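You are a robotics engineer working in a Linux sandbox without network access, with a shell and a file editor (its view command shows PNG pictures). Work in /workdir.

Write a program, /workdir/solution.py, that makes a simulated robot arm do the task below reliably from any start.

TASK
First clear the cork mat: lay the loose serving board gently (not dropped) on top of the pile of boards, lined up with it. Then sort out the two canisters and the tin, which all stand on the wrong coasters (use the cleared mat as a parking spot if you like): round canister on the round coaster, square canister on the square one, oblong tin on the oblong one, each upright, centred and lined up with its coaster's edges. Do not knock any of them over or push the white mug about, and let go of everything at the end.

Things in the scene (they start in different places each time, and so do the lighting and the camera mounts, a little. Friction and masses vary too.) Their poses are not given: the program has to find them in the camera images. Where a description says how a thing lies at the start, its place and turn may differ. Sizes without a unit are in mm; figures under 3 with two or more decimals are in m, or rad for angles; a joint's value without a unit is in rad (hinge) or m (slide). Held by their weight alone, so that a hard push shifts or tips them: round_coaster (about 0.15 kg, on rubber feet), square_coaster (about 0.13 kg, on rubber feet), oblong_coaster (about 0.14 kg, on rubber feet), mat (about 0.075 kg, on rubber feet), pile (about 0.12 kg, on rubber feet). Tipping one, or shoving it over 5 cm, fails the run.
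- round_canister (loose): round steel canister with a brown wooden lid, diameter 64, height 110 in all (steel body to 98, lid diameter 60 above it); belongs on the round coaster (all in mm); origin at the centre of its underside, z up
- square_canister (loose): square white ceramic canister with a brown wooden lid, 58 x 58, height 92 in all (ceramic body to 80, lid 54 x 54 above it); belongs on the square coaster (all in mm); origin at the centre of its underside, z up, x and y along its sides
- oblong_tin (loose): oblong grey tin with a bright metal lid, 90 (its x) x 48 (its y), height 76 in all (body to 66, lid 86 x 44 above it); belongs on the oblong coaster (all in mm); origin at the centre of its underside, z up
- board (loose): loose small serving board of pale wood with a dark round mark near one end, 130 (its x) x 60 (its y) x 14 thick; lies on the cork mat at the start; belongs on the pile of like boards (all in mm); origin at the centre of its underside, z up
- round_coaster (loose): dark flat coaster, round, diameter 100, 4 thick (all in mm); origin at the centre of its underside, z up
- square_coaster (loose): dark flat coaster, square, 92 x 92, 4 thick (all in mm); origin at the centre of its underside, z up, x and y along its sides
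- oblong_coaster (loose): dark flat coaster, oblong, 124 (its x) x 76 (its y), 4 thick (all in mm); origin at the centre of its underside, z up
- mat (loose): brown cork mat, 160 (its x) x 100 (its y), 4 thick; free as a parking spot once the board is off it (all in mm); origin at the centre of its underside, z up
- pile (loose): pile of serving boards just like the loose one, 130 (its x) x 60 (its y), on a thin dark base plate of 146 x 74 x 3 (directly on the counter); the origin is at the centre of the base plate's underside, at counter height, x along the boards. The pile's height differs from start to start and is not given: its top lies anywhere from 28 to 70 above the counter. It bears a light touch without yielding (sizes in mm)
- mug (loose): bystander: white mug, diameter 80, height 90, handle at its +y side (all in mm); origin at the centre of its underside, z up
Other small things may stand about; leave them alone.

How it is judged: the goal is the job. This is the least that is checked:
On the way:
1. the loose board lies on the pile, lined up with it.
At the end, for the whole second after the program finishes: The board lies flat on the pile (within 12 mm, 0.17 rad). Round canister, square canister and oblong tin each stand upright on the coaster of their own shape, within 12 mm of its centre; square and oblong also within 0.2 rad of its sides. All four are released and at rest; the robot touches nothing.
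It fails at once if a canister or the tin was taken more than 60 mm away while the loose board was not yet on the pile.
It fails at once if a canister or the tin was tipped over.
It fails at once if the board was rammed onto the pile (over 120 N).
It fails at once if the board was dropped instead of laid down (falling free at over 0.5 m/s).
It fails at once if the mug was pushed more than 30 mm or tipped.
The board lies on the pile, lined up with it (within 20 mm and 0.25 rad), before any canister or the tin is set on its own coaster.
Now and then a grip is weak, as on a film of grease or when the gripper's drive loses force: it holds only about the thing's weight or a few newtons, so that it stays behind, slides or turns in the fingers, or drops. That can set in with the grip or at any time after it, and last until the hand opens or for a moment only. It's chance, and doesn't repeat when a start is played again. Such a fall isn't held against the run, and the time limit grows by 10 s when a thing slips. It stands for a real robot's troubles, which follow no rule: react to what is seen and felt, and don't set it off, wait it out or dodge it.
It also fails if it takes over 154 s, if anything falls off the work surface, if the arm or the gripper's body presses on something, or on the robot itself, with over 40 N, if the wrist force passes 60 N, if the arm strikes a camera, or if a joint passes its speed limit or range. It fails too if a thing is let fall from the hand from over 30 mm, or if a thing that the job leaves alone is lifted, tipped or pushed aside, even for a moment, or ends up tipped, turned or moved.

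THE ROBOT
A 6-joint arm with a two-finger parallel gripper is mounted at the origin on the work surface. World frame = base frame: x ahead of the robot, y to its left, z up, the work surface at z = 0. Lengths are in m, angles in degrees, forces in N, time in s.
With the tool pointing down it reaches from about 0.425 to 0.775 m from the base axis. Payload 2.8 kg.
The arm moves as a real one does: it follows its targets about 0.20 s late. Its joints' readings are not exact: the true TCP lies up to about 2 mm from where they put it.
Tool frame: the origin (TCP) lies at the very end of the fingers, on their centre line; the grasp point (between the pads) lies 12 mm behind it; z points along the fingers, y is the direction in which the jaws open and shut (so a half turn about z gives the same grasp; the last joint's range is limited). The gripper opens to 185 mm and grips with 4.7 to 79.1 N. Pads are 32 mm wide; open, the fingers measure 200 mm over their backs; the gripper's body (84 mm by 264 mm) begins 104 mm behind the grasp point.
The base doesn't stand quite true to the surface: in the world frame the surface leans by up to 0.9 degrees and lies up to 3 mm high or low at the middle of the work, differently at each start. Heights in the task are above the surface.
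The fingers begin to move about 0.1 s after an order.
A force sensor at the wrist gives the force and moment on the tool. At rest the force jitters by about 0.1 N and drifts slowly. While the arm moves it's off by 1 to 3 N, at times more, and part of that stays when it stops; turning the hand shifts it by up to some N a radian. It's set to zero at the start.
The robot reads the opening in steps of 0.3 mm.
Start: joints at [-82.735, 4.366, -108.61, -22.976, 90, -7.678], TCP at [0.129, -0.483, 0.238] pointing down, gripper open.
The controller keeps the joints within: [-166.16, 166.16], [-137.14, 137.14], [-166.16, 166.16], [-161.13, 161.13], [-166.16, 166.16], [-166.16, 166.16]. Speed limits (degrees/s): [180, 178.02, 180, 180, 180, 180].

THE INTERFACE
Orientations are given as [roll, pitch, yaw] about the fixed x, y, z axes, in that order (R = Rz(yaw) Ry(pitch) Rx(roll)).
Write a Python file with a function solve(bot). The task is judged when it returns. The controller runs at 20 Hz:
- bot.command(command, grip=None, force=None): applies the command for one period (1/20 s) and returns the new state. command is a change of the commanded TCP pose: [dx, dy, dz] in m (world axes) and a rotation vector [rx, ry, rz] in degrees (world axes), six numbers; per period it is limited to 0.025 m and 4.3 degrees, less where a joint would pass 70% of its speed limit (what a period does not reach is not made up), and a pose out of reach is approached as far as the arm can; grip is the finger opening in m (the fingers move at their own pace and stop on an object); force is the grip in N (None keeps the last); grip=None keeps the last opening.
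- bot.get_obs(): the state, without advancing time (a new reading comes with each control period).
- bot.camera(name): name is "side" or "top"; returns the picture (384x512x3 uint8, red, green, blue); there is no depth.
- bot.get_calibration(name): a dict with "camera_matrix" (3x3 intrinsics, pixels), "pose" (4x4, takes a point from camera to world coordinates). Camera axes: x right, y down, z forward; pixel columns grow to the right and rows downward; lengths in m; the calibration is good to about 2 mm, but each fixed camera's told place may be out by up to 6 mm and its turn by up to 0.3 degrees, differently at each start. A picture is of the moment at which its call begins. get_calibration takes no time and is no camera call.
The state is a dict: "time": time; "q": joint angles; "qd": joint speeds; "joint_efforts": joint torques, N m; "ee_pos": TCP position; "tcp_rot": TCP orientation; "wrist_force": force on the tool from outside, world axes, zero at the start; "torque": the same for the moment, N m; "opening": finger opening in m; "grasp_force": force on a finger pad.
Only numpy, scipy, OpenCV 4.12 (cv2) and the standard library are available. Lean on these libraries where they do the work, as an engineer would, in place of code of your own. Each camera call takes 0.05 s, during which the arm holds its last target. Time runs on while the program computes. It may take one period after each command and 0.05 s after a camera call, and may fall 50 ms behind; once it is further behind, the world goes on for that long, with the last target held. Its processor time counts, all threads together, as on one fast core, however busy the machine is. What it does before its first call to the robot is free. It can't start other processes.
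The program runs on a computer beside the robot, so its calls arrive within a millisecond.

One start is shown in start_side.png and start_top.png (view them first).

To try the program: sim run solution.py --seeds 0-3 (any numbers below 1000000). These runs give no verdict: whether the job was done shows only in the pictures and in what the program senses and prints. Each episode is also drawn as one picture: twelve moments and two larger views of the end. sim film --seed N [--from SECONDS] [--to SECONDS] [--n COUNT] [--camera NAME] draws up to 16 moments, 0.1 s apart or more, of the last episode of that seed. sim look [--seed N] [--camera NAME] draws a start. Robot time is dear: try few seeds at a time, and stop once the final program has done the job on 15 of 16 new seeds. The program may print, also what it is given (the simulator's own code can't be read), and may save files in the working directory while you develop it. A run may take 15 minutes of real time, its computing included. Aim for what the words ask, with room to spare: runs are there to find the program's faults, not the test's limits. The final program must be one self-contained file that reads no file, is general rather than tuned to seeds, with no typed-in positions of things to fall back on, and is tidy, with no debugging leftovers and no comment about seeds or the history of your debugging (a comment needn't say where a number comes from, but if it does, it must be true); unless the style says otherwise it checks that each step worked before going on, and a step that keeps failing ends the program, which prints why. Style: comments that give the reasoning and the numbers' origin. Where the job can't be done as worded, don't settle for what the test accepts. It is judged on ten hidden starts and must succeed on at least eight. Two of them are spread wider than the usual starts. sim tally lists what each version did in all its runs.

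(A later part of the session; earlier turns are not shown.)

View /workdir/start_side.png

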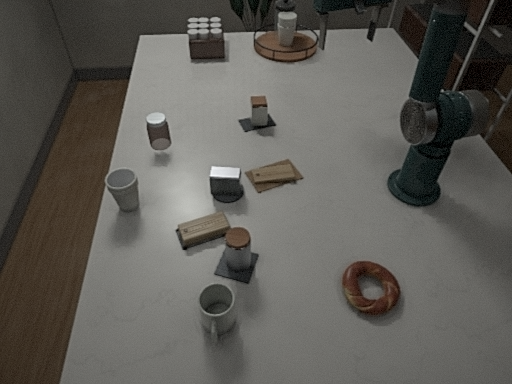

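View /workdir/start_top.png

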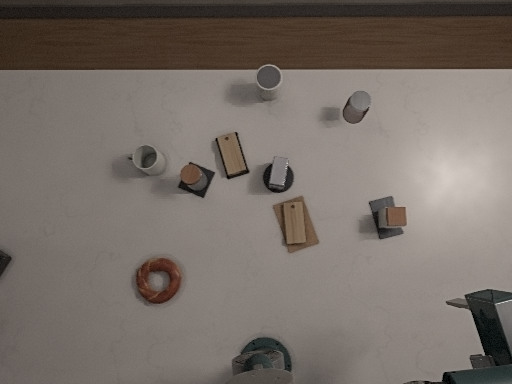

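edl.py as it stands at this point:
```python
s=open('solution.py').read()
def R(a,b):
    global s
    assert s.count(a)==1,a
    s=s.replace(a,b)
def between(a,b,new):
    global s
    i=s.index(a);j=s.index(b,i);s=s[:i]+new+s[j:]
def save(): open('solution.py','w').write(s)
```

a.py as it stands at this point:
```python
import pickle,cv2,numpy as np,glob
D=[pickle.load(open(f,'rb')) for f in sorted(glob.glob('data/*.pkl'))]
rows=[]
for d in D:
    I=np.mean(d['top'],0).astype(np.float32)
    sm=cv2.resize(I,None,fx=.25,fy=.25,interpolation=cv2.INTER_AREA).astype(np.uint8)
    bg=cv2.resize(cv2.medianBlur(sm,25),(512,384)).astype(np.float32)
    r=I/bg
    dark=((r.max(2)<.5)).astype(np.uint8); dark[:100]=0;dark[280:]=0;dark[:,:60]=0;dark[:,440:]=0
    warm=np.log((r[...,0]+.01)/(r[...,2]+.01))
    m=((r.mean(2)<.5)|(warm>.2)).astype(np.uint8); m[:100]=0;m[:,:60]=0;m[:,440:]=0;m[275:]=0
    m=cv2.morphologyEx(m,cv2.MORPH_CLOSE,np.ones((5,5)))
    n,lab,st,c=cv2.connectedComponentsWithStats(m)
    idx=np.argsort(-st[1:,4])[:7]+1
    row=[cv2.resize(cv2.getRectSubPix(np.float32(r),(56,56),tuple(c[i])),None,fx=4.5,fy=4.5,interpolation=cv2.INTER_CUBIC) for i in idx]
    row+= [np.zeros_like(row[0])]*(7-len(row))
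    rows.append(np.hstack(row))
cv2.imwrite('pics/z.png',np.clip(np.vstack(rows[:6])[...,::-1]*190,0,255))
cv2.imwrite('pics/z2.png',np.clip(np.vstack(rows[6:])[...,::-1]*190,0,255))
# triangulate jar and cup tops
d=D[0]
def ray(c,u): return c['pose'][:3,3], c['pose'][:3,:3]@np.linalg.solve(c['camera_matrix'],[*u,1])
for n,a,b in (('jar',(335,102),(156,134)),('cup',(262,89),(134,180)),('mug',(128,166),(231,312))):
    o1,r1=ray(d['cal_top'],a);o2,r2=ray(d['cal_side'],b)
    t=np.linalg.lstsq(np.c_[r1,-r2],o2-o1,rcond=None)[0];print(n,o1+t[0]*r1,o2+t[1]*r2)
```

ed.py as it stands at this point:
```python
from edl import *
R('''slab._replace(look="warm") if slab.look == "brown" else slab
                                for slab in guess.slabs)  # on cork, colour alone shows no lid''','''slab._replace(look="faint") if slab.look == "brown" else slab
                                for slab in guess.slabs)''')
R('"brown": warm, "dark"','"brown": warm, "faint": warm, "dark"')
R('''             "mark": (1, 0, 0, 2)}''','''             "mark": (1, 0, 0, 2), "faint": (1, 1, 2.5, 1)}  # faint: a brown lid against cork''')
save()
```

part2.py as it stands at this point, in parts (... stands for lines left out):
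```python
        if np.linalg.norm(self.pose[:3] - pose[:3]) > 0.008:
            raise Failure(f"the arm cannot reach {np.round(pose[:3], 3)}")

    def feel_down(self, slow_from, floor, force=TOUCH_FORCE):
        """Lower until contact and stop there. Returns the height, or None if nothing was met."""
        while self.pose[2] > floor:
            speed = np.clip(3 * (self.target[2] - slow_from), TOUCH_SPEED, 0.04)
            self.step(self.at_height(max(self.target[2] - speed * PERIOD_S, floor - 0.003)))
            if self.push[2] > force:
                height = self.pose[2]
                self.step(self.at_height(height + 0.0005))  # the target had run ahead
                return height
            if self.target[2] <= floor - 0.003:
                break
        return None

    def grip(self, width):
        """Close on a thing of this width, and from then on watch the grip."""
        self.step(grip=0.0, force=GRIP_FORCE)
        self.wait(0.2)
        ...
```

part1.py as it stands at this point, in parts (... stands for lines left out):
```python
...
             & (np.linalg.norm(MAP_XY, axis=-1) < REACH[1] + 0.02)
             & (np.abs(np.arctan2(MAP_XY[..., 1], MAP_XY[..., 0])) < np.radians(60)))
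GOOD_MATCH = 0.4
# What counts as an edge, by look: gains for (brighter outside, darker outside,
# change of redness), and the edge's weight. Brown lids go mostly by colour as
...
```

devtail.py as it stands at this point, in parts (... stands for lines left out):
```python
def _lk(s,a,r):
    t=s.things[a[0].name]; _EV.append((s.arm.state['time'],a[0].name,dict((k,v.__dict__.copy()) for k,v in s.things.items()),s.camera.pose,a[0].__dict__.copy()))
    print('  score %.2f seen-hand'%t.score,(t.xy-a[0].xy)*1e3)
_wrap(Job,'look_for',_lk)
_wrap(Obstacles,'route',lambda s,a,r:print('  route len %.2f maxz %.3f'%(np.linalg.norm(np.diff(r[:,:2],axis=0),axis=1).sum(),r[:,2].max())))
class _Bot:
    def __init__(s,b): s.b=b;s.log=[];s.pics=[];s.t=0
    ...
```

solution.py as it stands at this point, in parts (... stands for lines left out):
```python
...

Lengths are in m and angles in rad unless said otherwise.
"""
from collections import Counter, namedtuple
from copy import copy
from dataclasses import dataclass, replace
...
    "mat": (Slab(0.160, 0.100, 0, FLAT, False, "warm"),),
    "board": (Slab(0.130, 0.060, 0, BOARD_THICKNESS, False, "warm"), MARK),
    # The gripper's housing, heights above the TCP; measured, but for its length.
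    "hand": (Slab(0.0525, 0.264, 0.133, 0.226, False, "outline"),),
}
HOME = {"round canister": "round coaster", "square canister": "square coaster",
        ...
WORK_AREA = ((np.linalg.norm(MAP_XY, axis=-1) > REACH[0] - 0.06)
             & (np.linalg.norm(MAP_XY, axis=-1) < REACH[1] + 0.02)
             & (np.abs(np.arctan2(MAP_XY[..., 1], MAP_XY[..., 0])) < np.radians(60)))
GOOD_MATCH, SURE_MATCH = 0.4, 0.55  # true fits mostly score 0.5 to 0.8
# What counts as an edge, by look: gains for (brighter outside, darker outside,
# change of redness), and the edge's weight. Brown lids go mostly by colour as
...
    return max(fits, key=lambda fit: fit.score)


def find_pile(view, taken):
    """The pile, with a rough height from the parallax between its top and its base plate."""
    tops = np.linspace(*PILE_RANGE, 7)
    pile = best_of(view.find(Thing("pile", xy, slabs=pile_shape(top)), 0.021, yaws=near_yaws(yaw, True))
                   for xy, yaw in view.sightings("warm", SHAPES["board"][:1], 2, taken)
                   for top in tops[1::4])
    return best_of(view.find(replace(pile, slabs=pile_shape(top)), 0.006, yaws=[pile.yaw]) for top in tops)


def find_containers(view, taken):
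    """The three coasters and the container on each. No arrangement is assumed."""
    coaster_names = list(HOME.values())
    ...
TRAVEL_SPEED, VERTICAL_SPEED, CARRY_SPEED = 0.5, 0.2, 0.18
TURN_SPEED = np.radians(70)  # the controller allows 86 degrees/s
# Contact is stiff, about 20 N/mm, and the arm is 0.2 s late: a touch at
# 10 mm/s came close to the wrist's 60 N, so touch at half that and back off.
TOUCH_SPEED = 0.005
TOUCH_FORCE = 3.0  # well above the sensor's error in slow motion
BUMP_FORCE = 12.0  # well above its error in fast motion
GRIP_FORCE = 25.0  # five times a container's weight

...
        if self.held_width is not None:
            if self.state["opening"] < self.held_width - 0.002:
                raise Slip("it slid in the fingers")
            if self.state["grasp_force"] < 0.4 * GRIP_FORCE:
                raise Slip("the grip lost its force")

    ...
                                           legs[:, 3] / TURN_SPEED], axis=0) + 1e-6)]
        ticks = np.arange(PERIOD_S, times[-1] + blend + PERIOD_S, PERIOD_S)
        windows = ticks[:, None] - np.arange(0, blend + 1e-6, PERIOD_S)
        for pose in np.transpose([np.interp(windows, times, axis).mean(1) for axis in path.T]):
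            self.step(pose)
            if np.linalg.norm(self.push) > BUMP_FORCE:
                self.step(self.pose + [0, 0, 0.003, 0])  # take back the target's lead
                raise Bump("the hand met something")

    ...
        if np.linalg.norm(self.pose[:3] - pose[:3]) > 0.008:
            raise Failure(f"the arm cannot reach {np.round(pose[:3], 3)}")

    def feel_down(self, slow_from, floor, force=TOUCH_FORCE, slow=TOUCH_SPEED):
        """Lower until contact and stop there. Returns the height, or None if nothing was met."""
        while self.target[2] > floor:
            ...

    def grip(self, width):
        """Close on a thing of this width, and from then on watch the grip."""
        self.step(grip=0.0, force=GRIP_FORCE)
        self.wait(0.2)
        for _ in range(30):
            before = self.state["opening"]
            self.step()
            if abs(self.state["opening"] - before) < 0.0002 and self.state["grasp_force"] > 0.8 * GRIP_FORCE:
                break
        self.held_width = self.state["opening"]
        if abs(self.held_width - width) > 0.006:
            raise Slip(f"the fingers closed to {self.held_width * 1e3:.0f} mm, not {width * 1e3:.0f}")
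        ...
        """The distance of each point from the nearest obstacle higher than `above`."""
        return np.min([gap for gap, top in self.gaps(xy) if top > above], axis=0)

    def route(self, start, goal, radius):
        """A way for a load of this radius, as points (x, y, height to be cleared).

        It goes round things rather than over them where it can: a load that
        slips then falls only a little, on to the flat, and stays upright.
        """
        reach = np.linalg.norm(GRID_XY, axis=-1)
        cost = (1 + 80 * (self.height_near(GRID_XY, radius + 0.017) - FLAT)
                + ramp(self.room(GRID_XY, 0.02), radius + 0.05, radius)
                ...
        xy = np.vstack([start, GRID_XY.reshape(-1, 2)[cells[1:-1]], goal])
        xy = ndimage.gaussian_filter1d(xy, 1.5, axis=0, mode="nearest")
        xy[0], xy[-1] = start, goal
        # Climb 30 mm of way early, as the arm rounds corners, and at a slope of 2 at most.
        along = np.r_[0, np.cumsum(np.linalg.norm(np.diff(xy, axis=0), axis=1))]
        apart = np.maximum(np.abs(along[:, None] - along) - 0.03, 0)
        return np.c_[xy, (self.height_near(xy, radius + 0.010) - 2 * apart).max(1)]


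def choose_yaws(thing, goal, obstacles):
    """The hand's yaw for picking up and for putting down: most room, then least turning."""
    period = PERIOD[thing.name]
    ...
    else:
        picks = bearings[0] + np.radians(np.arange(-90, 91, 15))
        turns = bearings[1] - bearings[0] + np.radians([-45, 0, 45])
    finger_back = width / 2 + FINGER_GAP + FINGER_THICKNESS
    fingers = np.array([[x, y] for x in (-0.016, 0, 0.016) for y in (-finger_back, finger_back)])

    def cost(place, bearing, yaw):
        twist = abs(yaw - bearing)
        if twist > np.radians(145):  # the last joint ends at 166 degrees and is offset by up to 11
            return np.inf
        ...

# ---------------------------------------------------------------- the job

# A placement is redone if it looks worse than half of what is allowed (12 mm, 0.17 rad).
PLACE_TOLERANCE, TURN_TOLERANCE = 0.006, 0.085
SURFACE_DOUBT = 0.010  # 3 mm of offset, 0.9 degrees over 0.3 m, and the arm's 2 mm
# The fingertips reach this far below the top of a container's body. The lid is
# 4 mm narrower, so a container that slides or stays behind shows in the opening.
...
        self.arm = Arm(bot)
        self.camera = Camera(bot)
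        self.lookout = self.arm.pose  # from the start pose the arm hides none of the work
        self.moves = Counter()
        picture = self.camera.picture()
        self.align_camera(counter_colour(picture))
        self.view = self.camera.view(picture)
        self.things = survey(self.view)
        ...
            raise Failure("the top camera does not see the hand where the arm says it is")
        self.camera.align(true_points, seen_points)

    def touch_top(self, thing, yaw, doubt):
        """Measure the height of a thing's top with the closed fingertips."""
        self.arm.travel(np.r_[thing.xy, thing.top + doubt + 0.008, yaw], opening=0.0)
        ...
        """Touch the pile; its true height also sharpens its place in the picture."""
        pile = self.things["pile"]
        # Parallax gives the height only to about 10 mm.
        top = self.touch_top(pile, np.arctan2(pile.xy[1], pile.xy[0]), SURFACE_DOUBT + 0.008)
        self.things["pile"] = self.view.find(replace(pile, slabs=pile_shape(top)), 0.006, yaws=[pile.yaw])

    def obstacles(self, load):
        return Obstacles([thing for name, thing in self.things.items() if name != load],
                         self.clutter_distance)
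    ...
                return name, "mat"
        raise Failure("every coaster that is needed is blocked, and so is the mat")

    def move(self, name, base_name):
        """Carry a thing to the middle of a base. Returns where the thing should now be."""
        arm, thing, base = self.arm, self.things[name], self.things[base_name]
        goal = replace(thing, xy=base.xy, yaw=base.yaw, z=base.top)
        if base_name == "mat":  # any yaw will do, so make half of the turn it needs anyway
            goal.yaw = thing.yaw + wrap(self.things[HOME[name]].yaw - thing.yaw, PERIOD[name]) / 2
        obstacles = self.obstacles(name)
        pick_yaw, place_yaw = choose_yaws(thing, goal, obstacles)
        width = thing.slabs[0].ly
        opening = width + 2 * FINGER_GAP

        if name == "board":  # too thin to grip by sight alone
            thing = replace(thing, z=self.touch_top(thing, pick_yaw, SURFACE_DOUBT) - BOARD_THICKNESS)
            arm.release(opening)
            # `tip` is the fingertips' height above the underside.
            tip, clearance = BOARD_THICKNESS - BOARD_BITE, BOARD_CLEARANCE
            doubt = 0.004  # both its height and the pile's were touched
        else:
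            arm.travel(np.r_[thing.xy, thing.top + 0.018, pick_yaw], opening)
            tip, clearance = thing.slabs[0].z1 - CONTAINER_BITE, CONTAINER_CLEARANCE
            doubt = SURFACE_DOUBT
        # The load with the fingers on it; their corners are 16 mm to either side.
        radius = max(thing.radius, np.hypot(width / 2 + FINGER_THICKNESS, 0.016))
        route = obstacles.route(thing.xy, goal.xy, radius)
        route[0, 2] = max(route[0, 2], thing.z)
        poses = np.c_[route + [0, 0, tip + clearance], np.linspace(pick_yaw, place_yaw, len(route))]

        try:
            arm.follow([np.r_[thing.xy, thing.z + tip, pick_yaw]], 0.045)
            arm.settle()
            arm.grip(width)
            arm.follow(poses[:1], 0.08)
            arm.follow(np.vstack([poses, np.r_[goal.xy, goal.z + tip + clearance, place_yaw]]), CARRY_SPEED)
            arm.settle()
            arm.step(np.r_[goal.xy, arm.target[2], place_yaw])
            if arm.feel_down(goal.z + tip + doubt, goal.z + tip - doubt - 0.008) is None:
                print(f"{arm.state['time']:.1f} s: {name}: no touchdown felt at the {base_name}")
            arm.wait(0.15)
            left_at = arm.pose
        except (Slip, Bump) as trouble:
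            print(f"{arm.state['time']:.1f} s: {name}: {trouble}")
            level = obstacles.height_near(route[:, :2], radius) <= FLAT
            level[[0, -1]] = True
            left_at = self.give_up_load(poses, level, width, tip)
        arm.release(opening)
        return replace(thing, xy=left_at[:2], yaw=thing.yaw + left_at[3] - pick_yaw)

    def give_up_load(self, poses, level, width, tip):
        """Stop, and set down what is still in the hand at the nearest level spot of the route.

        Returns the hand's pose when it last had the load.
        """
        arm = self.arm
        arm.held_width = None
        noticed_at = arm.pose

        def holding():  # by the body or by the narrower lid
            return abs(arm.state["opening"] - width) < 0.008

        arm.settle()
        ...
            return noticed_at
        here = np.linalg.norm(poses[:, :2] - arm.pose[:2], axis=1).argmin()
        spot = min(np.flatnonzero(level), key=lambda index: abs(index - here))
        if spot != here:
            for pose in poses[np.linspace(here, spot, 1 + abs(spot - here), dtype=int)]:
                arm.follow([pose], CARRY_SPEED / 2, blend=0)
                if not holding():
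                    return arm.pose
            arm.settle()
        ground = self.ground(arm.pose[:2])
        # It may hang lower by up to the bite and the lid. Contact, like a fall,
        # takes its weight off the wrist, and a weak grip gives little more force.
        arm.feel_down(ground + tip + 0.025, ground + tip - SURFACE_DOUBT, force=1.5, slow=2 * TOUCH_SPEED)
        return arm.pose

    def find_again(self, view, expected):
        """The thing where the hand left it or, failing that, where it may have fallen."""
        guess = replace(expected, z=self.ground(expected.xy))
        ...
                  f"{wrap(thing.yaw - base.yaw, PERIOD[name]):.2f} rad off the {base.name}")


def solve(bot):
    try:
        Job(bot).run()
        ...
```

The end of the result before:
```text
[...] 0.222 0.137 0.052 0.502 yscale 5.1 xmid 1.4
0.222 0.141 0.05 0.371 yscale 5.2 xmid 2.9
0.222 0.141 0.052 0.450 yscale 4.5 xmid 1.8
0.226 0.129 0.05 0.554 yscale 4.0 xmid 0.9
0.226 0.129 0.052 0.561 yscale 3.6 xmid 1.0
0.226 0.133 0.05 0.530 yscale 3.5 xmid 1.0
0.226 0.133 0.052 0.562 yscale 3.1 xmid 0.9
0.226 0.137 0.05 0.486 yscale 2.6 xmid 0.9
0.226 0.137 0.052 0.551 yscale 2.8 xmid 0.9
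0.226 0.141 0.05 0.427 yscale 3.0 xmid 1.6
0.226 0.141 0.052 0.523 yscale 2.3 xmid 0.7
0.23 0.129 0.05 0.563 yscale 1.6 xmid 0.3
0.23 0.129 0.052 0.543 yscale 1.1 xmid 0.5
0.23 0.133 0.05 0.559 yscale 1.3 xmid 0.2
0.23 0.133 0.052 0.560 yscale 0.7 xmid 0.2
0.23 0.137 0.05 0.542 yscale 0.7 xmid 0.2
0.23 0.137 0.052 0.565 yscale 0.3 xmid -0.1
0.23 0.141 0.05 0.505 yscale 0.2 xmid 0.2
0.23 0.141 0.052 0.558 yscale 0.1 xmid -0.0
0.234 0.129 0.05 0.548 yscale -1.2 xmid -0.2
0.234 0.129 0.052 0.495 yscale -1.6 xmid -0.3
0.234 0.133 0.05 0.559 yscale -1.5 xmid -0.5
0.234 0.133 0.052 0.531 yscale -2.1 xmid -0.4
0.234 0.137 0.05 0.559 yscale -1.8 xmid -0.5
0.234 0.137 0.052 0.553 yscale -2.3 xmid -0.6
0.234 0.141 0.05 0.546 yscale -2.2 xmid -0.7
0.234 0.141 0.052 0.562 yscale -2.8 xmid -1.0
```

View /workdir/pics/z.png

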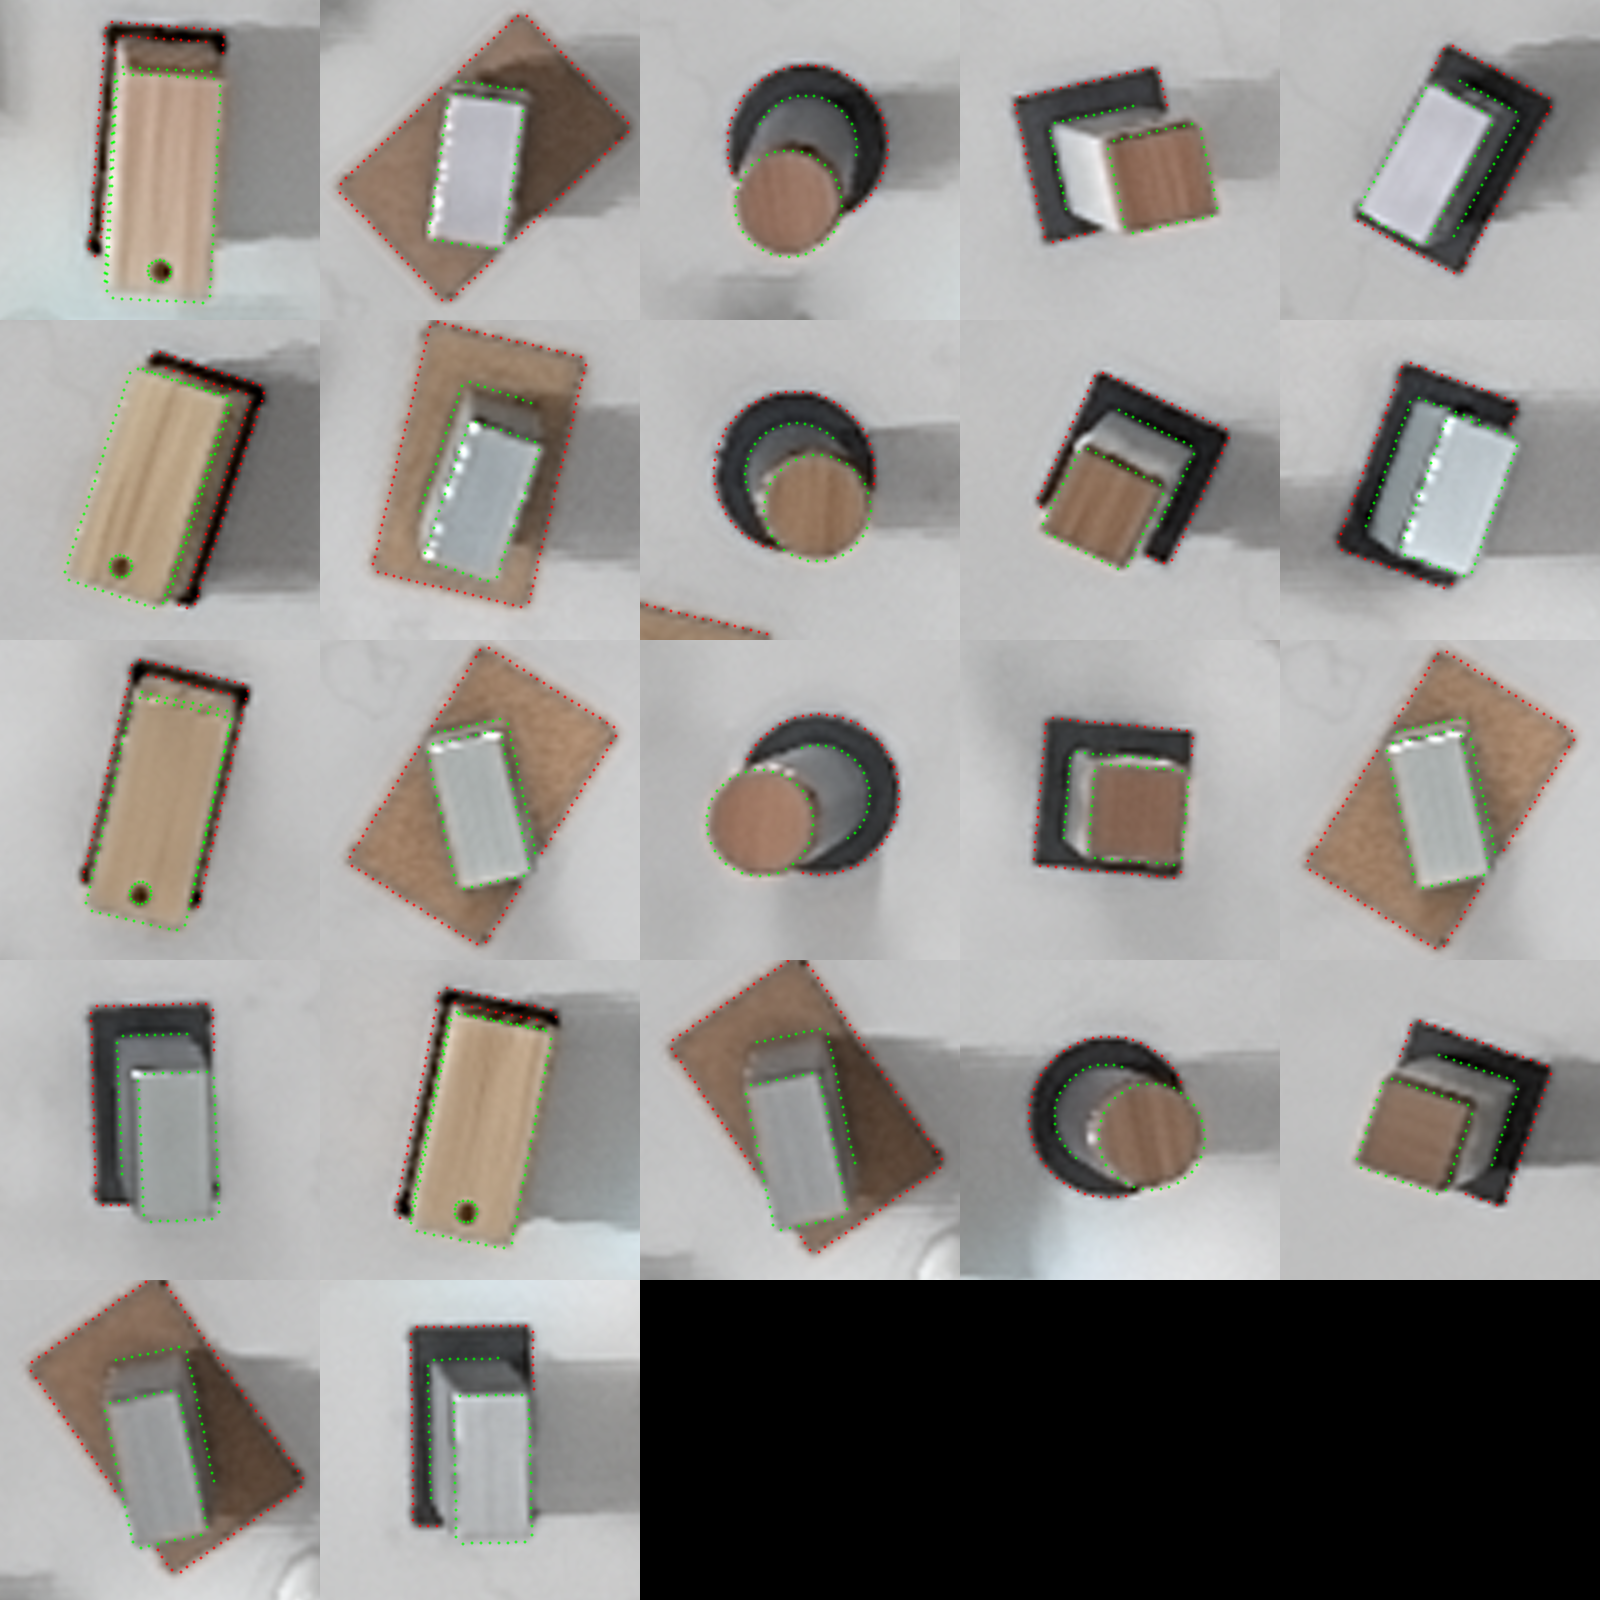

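```bash
cd /workdir; cat > ed.py <<'E'
import edl,re
from edl import *
R('Slab(0.0525, 0.264, 0.133, 0.226','Slab(0.0515, 0.264, 0.136, 0.230')
edl.s=re.sub(r'\bPERIOD\b','SYMMETRY',edl.s).replace('PERIOD_S','TICK')
R('import Counter, namedtuple','import Counter, deque, namedtuple')
between('def find_pile','def find_containers','''def find_pile(view, taken):
    """The pile, taken as low or as high, whichever fits better; it is touched later."""
    return best_of(view.find(Thing("pile", xy, slabs=pile_shape(top)), 0.021, yaws=near_yaws(yaw, True))
                   for xy, yaw in view.sightings("warm", SHAPES["board"][:1], 2, taken)
                   for top in np.linspace(*PILE_RANGE, 5)[1::2])


''')
R('''so touch at half that and back off.
TOUCH_SPEED = 0.005''','''so touch slower and back off at once.
TOUCH_SPEED = 0.006''')
R("BUMP_FORCE = 12.0  # well above its error in fast motion","BUMP_FORCE = 12.0  # as a change within 0.3 s: well above a load's weight plus the sensor's error")
R('self.state["grasp_force"] < 0.4 * GRIP_FORCE','self.state["grasp_force"] < 0.7 * GRIP_FORCE')
R('''        for pose in np.transpose([np.interp(windows, times, axis).mean(1) for axis in path.T]):
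            self.step(pose)
            if np.linalg.norm(self.push) > BUMP_FORCE:
''','''        recent = deque([self.push], maxlen=7)
        for pose in np.transpose([np.interp(windows, times, axis).mean(1) for axis in path.T]):
            self.step(pose)
            recent.append(self.push)
            if np.linalg.norm(recent[-1] - recent[0]) > BUMP_FORCE:
''')
between('    def feel_down(','    def grip(','''    def feel_down(self, slow_from, floor, force=TOUCH_FORCE):
        """Lower until contact and stop there. Returns the height, or None if nothing was met.

        A `force` under TOUCH_FORCE counts only once the arm is slow enough to feel it.
        """
        while self.target[2] > floor:
            speed = np.clip(3 * (self.target[2] - slow_from), TOUCH_SPEED, 0.05)
            self.step(self.at_height(self.target[2] - speed * TICK))
            if self.push[2] > (force if self.pose[2] < slow_from + 0.002 else TOUCH_FORCE):
                height = self.pose[2]
                self.step(self.at_height(height + 0.0005))  # the target had run ahead
                return height
        return None

''')
between('        self.step(grip=0.0, force=GRIP_FORCE)','        self.held_width = self.state["opening"]','''        self.step(grip=0.0, force=GRIP_FORCE)
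        self.wait(0.2)
        for _ in range(20):
            before = self.state["opening"]
            self.step()
            if abs(self.state["opening"] - before) < 0.0002 and self.state["grasp_force"] > 0.8 * GRIP_FORCE:
                break
''')
# routes with the true footprint
between('    def route(self','        reach = np.linalg.norm(GRID_XY','''    def route(self, start, goal, radius):
        """A way, as points (x, y), for a load of this radius.

        It goes round things rather than over them where it can: a load that
        slips then falls only a little, on to the flat, and stays upright.
        """
''')
between('        # Climb 30 mm of way','def choose_yaws','''        return xy

    def heights_along(self, xy, yaws, footprint):
        """The height that a load with this footprint must clear at each point of a route."""
        swept = np.array([point + footprint @ rot2(yaw).T for point, yaw in zip(xy, yaws)])
        heights = self.height_near(swept, 0.012).max(1)
        # Be up 30 mm of way early, as the arm rounds corners, and climb at a slope of 2.
        along = np.r_[0, np.cumsum(np.linalg.norm(np.diff(xy, axis=0), axis=1))]
        apart = np.maximum(np.abs(along[:, None] - along) - 0.03, 0)
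        return (heights - 2 * apart).max(1)


def finger_backs(opening):
    """Points on the backs of the 32 mm wide fingers, in the hand's frame."""
    back = opening / 2 + FINGER_THICKNESS
    return np.array([[x, y] for x in (-0.016, 0, 0.016) for y in (-back, back)])


''')
between('    finger_back = width / 2','\n    def cost(place','    fingers = finger_backs(width + 2 * FINGER_GAP)\n')
between('# A placement is redone','SURFACE_DOUBT','''# A placement is redone if it looks worse than about half of what is allowed (12 mm, 0.17 rad).
PLACE_TOLERANCE, TURN_TOLERANCE = 0.0065, 0.085
''')
R('''        self.moves = Counter()
''','''        self.moves = Counter()
        self.aim = {}  # by (thing, base): a correction learnt from a placement that was off
''')
between('    def touch_top(','    def obstacles(','''    def touch_top(self, thing, yaw, lowest, highest):
        """Measure the height of a thing's top with the closed fingertips."""
        self.arm.travel(np.r_[thing.xy, highest + SURFACE_DOUBT + 0.008, yaw], opening=0.0)
        height = self.arm.feel_down(highest + SURFACE_DOUBT, lowest - SURFACE_DOUBT - 0.005)
        if height is None:
            raise Failure(f"the {thing.name} is not where it was seen")
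        self.arm.step(self.arm.at_height(height + 0.008))
        self.arm.wait(0.25)
        return height

    def measure_pile(self):
        """Touch the pile; its true height also sharpens its place in the picture."""
        pile = self.things["pile"]
        top = self.touch_top(pile, np.arctan2(pile.xy[1], pile.xy[0]), *PILE_RANGE)
        self.things["pile"] = self.view.find(replace(pile, slabs=pile_shape(top)), 0.009,
                                             yaws=near_yaws(pile.yaw))

''')
between('    def move(self','    def give_up_load','''    def move(self, name, base_name):
        """Carry a thing to the middle of a base.

        Returns where it should now be, the hand's yaw there, and whether all went well.
        """
        arm, thing, base = self.arm, self.things[name], self.things[base_name]
        goal = replace(thing, xy=base.xy + self.aim.get((name, base_name), 0), yaw=base.yaw, z=base.top)
        if base_name == "mat":  # any yaw will do, so make half of the turn it needs anyway
            goal.yaw = thing.yaw + wrap(self.things[HOME[name]].yaw - thing.yaw, SYMMETRY[name]) / 2
        obstacles = self.obstacles(name)
        pick_yaw, place_yaw = choose_yaws(thing, goal, obstacles)
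        width = thing.slabs[0].ly
        opening = width + 2 * FINGER_GAP

        # `tip` is the fingertips' height above the load's underside.
        if name == "board":  # too thin to grip by sight alone
            top = self.touch_top(thing, pick_yaw, thing.z - FLAT, thing.top)
            thing = replace(thing, z=top - BOARD_THICKNESS)
            arm.release(opening)
            tip, clearance = BOARD_THICKNESS - BOARD_BITE, BOARD_CLEARANCE
            doubt = 0.003  # both its height and the pile's were touched
            touchdown_force = 1.2  # twice its weight, which is all that a weak grip passes on
        else:
            arm.travel(np.r_[thing.xy, thing.top + 0.018, pick_yaw], opening)
            tip, clearance = thing.slabs[0].z1 - CONTAINER_BITE, CONTAINER_CLEARANCE
            doubt, touchdown_force = SURFACE_DOUBT, TOUCH_FORCE

        rim, _, inside = slab_samples(thing.slabs[0])
        footprint = np.vstack([np.vstack([rim, inside]) @ rot2(thing.yaw - pick_yaw).T, finger_backs(width)])
        route = obstacles.route(thing.xy, goal.xy, np.linalg.norm(footprint, axis=1).max())
        yaws = np.linspace(pick_yaw, place_yaw, len(route))
        heights = obstacles.heights_along(route, yaws, footprint)
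        level = heights <= FLAT
        level[[0, -1]] = True
        heights[0] = max(heights[0], thing.z)
        poses = np.c_[route, heights + tip + clearance, yaws]

        went_well = True
        try:
            arm.follow([np.r_[thing.xy, thing.z + tip, pick_yaw]], 0.045)
            arm.settle()
            arm.grip(width)
            arm.follow(poses[:1], 0.08)
            arm.follow(np.vstack([poses, np.r_[goal.xy, goal.z + tip + clearance, place_yaw]]), CARRY_SPEED)
            arm.settle()
            arm.step(np.r_[goal.xy, arm.target[2], place_yaw])
            if arm.feel_down(goal.z + tip + doubt, goal.z + tip - 1.5 * doubt - 0.002, touchdown_force) is None:
                # It is already lower than the base can be, so it has slid up in the fingers.
                self.report(f"{name}: no touchdown felt on the {base_name}")
            arm.wait(0.15)
            left_at = arm.pose
        except (Slip, Bump) as trouble:
            self.report(f"{name}: {trouble}")
            left_at, went_well = self.give_up_load(poses, level, width, tip), False
        arm.release(opening)
        return replace(thing, xy=left_at[:2], yaw=thing.yaw + left_at[3] - pick_yaw), left_at[3], went_well

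''')
between('        if spot != here:','    def find_again','''        if spot != here:
            arm.follow(poses[np.linspace(here, spot, 1 + abs(spot - here), dtype=int)], CARRY_SPEED / 2)
            arm.settle()
            if not holding():
                return (noticed_at + arm.pose) / 2
        # It may hang lower by up to the bite and the lid. Contact, like a fall,
        # takes its weight off the wrist, and a weak grip gives little more force.
        expected = self.ground(arm.pose[:2]) + tip
        arm.feel_down(expected + 0.025, expected - SURFACE_DOUBT, force=1.2)
        return arm.pose

''')
between('    def find_again','def solve(bot)','''    def find_near(self, view, thing, span, any_yaw=False):
        """Fit a loose thing near its supposed pose, resting on whatever is there."""
        guess = replace(thing, z=self.ground(thing.xy))
        if self.things["mat"].distance(guess.xy) < guess.radius:
            guess.slabs = tuple(slab._replace(look="faint") if slab.look == "brown" else slab
                                for slab in guess.slabs)
        yaws = None if any_yaw or not SYMMETRY[guess.name] else near_yaws(guess.yaw)
        return replace(view.find(guess, span, yaws=yaws), slabs=None)

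    def find_stray(self, view, expected):
        """A thing that has stayed behind, or has fallen or been put down near where it is expected."""
        before = self.things[expected.name]
        found = self.find_near(view, before, 0.012)
        if found.score < 0.85 * before.score:
            # Old edges, such as the mat's corners, would make false matches.
            rough = self.find_near(view.changes_since(self.view), expected, 0.099, any_yaw=True)
            fallen = self.find_near(view, rough, 0.006)
            if fallen.score > GOOD_MATCH or found.score < 0.7 * before.score:
                found = fallen
        if found.score < GOOD_MATCH - 0.05:
            raise Failure(f"the {found.name} is not to be seen standing near where it was left")
        return found

    def look(self, moved, went_well):
        """Get out of the camera's way and find everything afresh."""
        self.arm.travel(self.lookout)
        view = self.camera.view(self.camera.picture())
        found = self.find_near(view, moved, 0.012)
        if not went_well or found.score < GOOD_MATCH:
            found = self.find_stray(view, moved)
        self.things[moved.name] = found
        for name in {"board", *HOME} - {moved.name}:  # something may have fallen against them
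            thing = self.things[name]
            seen = self.find_near(view, thing, 0.009)
            if seen.score < 0.7 * thing.score:
                self.things[name] = self.find_stray(view, thing)
            elif np.linalg.norm(seen.xy - thing.xy) > 0.004:  # less is the fit's own scatter
                self.things[name] = seen
        for name in ("mat", *HOME.values()):
            base = self.things[name]
            above = [self.things[other] for other in ("board", *HOME)
                     if np.linalg.norm(self.things[other].xy - base.xy) < 0.15]
            seen = view.find(base, 0.009, above, yaws=[base.yaw])
            if seen.score > GOOD_MATCH:
                self.things[name] = seen
        self.view = view

    def report(self, text):
        print(f"{self.arm.state['time']:.1f} s: {text}")

    def run(self):
        while move := self.next_move():
            name, base_name = move
            self.moves[name] += 1
            if self.moves[name] > MAX_MOVES:
                raise Failure(f"the {name} is not in place after {MAX_MOVES} moves")
            moved, hand_yaw, went_well = self.move(name, base_name)
            self.look(moved, went_well)
            thing, base = self.things[name], self.things[base_name]
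            self.report(f"{name} seen {np.linalg.norm(thing.xy - base.xy) * 1e3:.1f} mm and "
                        f"{wrap(thing.yaw - base.yaw, SYMMETRY[name]):.2f} rad off the {base_name}")
            if went_well:
                # The jaws centre a thing, so an offset along their axis is the camera's
                # disagreement with the arm, and would recur if the move were redone.
                jaws = rot2(hand_yaw)[:, 1]
                self.aim[move] = jaws * np.clip((moved.xy - thing.xy) @ jaws, -0.008, 0.008)


''')
R('GOOD_MATCH, SURE_MATCH = 0.4, 0.55  #','GOOD_MATCH = 0.4  #')
save()
E
python3 ed.py
python3 - <<'E'
s=open('/workdir/devtail.py').read()
s=s.replace("'look_for'","'look'").replace("""_wrap(Obstacles,'route',lambda s,a,r:print('  route len %.2f maxz %.3f'%(np.linalg.norm(np.diff(r[:,:2],axis=0),axis=1).sum(),r[:,2].max())))""",
"""_wrap(Obstacles,'heights_along',lambda s,a,r:print('  route len %.2f maxz %.3f'%(np.linalg.norm(np.diff(a[0],axis=0),axis=1).sum(),r.max())))""")
open('/workdir/devtail.py','w').write(s)
E
cat solution.py devtail.py > dev.py; sim run dev.py --seeds 4-9
```

```text
seed 4: ran (94.88 s, 0.53 s of it while the program computed)
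  peaks (forces smoothed over 0.04 s; joint_speed as a share of its limit): {'wrist_N': 7.5, 'joint_speed': 0.37}
  printed:
      hand [-5.   2.3 -5.2 -0.2 -3.5  0.3]
      t=15.0 touch pile est 38.5 got 38.6
      t=20.4 touch board est 18.0 got 21.9
      route len 0.53 maxz 0.039
      score 0.65 seen-hand [ 1.5 -2.8]
    32.7 s: board seen 2.5 mm and 0.01 rad off the pile
      route len 0.16 maxz 0.004
      score 0.63 seen-hand [-0.8 -1.5]
    46.0 s: oblong tin seen 2.7 mm and -0.75 rad off the mat
      route len 0.15 maxz 0.004
      score 0.55 seen-hand [-0.2  0. ]
    59.0 s: round canister seen 0.8 mm and 0.00 rad off the round coaster
      route len 0.50 maxz 0.004
      score 0.57 seen-hand [ 0.2 -0.5]
    75.8 s: square canister seen 3.8 mm and -0.01 rad off the square coaster
      route len 0.71 maxz 0.004
      score 0.66 seen-hand [ 0.  -2.5]
    93.4 s: oblong tin seen 2.5 mm and -0.04 rad off the oblong coaster
    done: all four things were seen in place
    /workdir/logs/19784153124.pkl
seed 5: ran (93.89 s, 0.49 s of it while the program computed)
  peaks (forces smoothed over 0.04 s; joint_speed as a share of its limit): {'wrist_N': 11.16, 'joint_speed': 0.34}
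  printed:
      hand [-2.   2.5 -2.  -0.5 -0.7  0.5]
      t=15.1 touch pile est 38.5 got 37.6
      t=21.6 touch board est 18.0 got 16.0
      route len 0.58 maxz 0.038
      score 0.64 seen-hand [ 0.7 -3.5]
    34.1 s: board seen 2.8 mm and -0.00 rad off the pile
      route len 0.22 maxz 0.004
      score 0.71 seen-hand [0. 0.]
    49.3 s: oblong tin seen 1.2 mm and -0.34 rad off the mat
      route len 0.14 maxz 0.004
      score 0.53 seen-hand [-0.8  0. ]
    63.4 s: round canister seen 1.0 mm and 0.00 rad off the round coaster
      route len 0.48 maxz 0.004
      score 0.63 seen-hand [ 2.2 -2. ]
    77.5 s: square canister seen 3.0 mm and -0.01 rad off the square coaster
      route len 0.31 maxz 0.004
      score 0.62 seen-hand [1.2 0.5]
    92.4 s: oblong tin seen 1.7 mm and 0.02 rad off the oblong coaster
    done: all four things were seen in place
    /workdir/logs/19787717014.pkl
seed 6: ran (88.47 s, 0.57 s of it while the program computed)
  peaks (forces smoothed over 0.04 s; joint_speed as a share of its limit): {'wrist_N': 8.23, 'joint_speed': 0.32}
  printed:
      hand [-0.7  1.  -1.5  1.5 -3.5  1.8]
      t=10.9 touch pile est 59.5 got 68.2
      t=16.2 touch board est 18.0 got 22.4
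      route len 0.55 maxz 0.114
      score 0.57 seen-hand [ 3.5 -2.8]
    27.9 s: board seen 6.0 mm and 0.00 rad off the pile
      route len 0.21 maxz 0.004
      score 0.70 seen-hand [-0.7 -3.3]
    42.6 s: oblong tin seen 3.3 mm and -0.35 rad off the mat
      route len 0.19 maxz 0.004
      score 0.55 seen-hand [-0.8 -2.5]
    56.6 s: round canister seen 2.6 mm and 0.00 rad off the round coaster
      route len 0.21 maxz 0.004
      score 0.52 seen-hand [ 4.  -1.8]
    70.1 s: square canister seen 5.4 mm and -0.01 rad off the square coaster
      route len 0.46 maxz 0.004
      score 0.57 seen-hand [ 2.8 -1.3]
    87.0 s: oblong tin seen 4.1 mm and 0.01 rad off the oblong coaster
    done: all four things were seen in place
    /workdir/logs/19778638803.pkl
seed 7: ran (100.25 s, 0.6 s of it while the program computed)
  peaks (forces smoothed over 0.04 s; joint_speed as a share of its limit): {'wrist_N': 8.88, 'joint_speed': 0.49}
  printed:
      hand [-1.8  0.  -3.2  0.  -4.5  0.3]
      t=10.6 touch pile est 59.5 got 66.3
      t=15.2 touch board est 18.0 got 23.2
      route len 0.23 maxz 0.066
      score 0.65 seen-hand [-2.8 -3.3]
    25.6 s: board seen 3.8 mm and -0.01 rad off the pile
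      route len 0.61 maxz 0.004
    29.9 s: oblong tin: the grip lost its force
      score 0.67 seen-hand [ 1.8 -0.5]
    34.4 s: oblong tin seen 544.1 mm and -0.95 rad off the mat
      route len 0.61 maxz 0.004
      score 0.66 seen-hand [ 2. -2.]
    49.6 s: oblong tin seen 2.0 mm and -0.65 rad off the mat
      route len 0.62 maxz 0.080
      score 0.50 seen-hand [1.2 1.5]
    67.2 s: round canister seen 2.1 mm and 0.00 rad off the round coaster
      route len 0.47 maxz 0.080
      score 0.62 seen-hand [-0.8 -1.5]
    83.3 s: square canister seen 0.7 mm and -0.01 rad off the square coaster
      route len 0.25 maxz 0.004
      score 0.74 seen-hand [ 0.5 -1.8]
    98.8 s: oblong tin seen 2.8 mm and 0.01 rad off the oblong coaster
    done: all four things were seen in place
    /workdir/logs/19814950348.pkl
seed 8: ran (92.7 s, 0.8 s of it while the program computed)
  peaks (forces smoothed over 0.04 s; joint_speed as a share of its limit): {'wrist_N': 14.25, 'joint_speed': 0.33}
  printed:
      hand [ 0.3 -3.   1.2 -2.8  1.3 -0.8]
      t=17.0 touch pile est 59.5 got 31.0
      t=22.6 touch board est 18.0 got 18.5
      route len 0.25 maxz 0.031
      score 0.66 seen-hand [2. 2.]
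    32.6 s: board seen 2.8 mm and -0.00 rad off the pile
      route len 0.19 maxz 0.004
      score 0.74 seen-hand [ 2.5 -0.3]
    47.2 s: oblong tin seen 2.6 mm and 0.35 rad off the mat
      route len 0.28 maxz 0.004
      score 0.58 seen-hand [-0.2  0. ]
    61.7 s: round canister seen 0.9 mm and 0.00 rad off the round coaster
      route len 0.18 maxz 0.004
      score 0.57 seen-hand [-0.8  0.8]
    75.2 s: square canister seen 1.1 mm and 0.01 rad off the square coaster
      route len 0.39 maxz 0.004
      score 0.74 seen-hand [-1.  -0.5]
    91.2 s: oblong tin seen 0.4 mm and -0.00 rad off the oblong coaster
    done: all four things were seen in place
    /workdir/logs/19956680385.pkl
seed 9: ran (95.85 s, 0.75 s of it while the program computed)
  peaks (forces smoothed over 0.04 s; joint_speed as a share of its limit): {'wrist_N': 7.6, 'joint_speed': 0.4}
  printed:
      hand [6.7 4.5 6.5 2.  6.7 4. ]
      t=16.5 touch pile est 38.5 got 30.6
      t=22.6 touch board est 18.0 got 16.2
      route len 0.32 maxz 0.031
      score 0.63 seen-hand [ 2.2 -2. ]
    33.9 s: board seen 3.0 mm and -0.00 rad off the pile
      route len 0.27 maxz 0.004
      score 0.56 seen-hand [-0.5 -1.3]
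    49.2 s: oblong tin seen 0.9 mm and -0.40 rad off the mat
      route len 0.16 maxz 0.004
      score 0.58 seen-hand [ 0.  -1.5]
    61.8 s: round canister seen 3.0 mm and 0.00 rad off the round coaster
      route len 0.45 maxz 0.004
      score 0.60 seen-hand [1.2 0. ]
    77.6 s: square canister seen 2.1 mm and 0.04 rad off the square coaster
      route len 0.52 maxz 0.004
      score 0.69 seen-hand [ 0.  -4.5]
    94.3 s: oblong tin seen 3.2 mm and -0.00 rad off the oblong coaster
    done: all four things were seen in place
    /workdir/logs/19966797972.pkl
seed 4 drawn, picture: /workdir/pics/film_25_4.png
seed 5 drawn, picture: /workdir/pics/film_25_5.png
seed 6 drawn, picture: /workdir/pics/film_25_6.png
seed 7 drawn, picture: /workdir/pics/film_25_7.png
seed 8 drawn, picture: /workdir/pics/film_25_8.png
seed 9 drawn, picture: /workdir/pics/film_25_9.png
6 run
```

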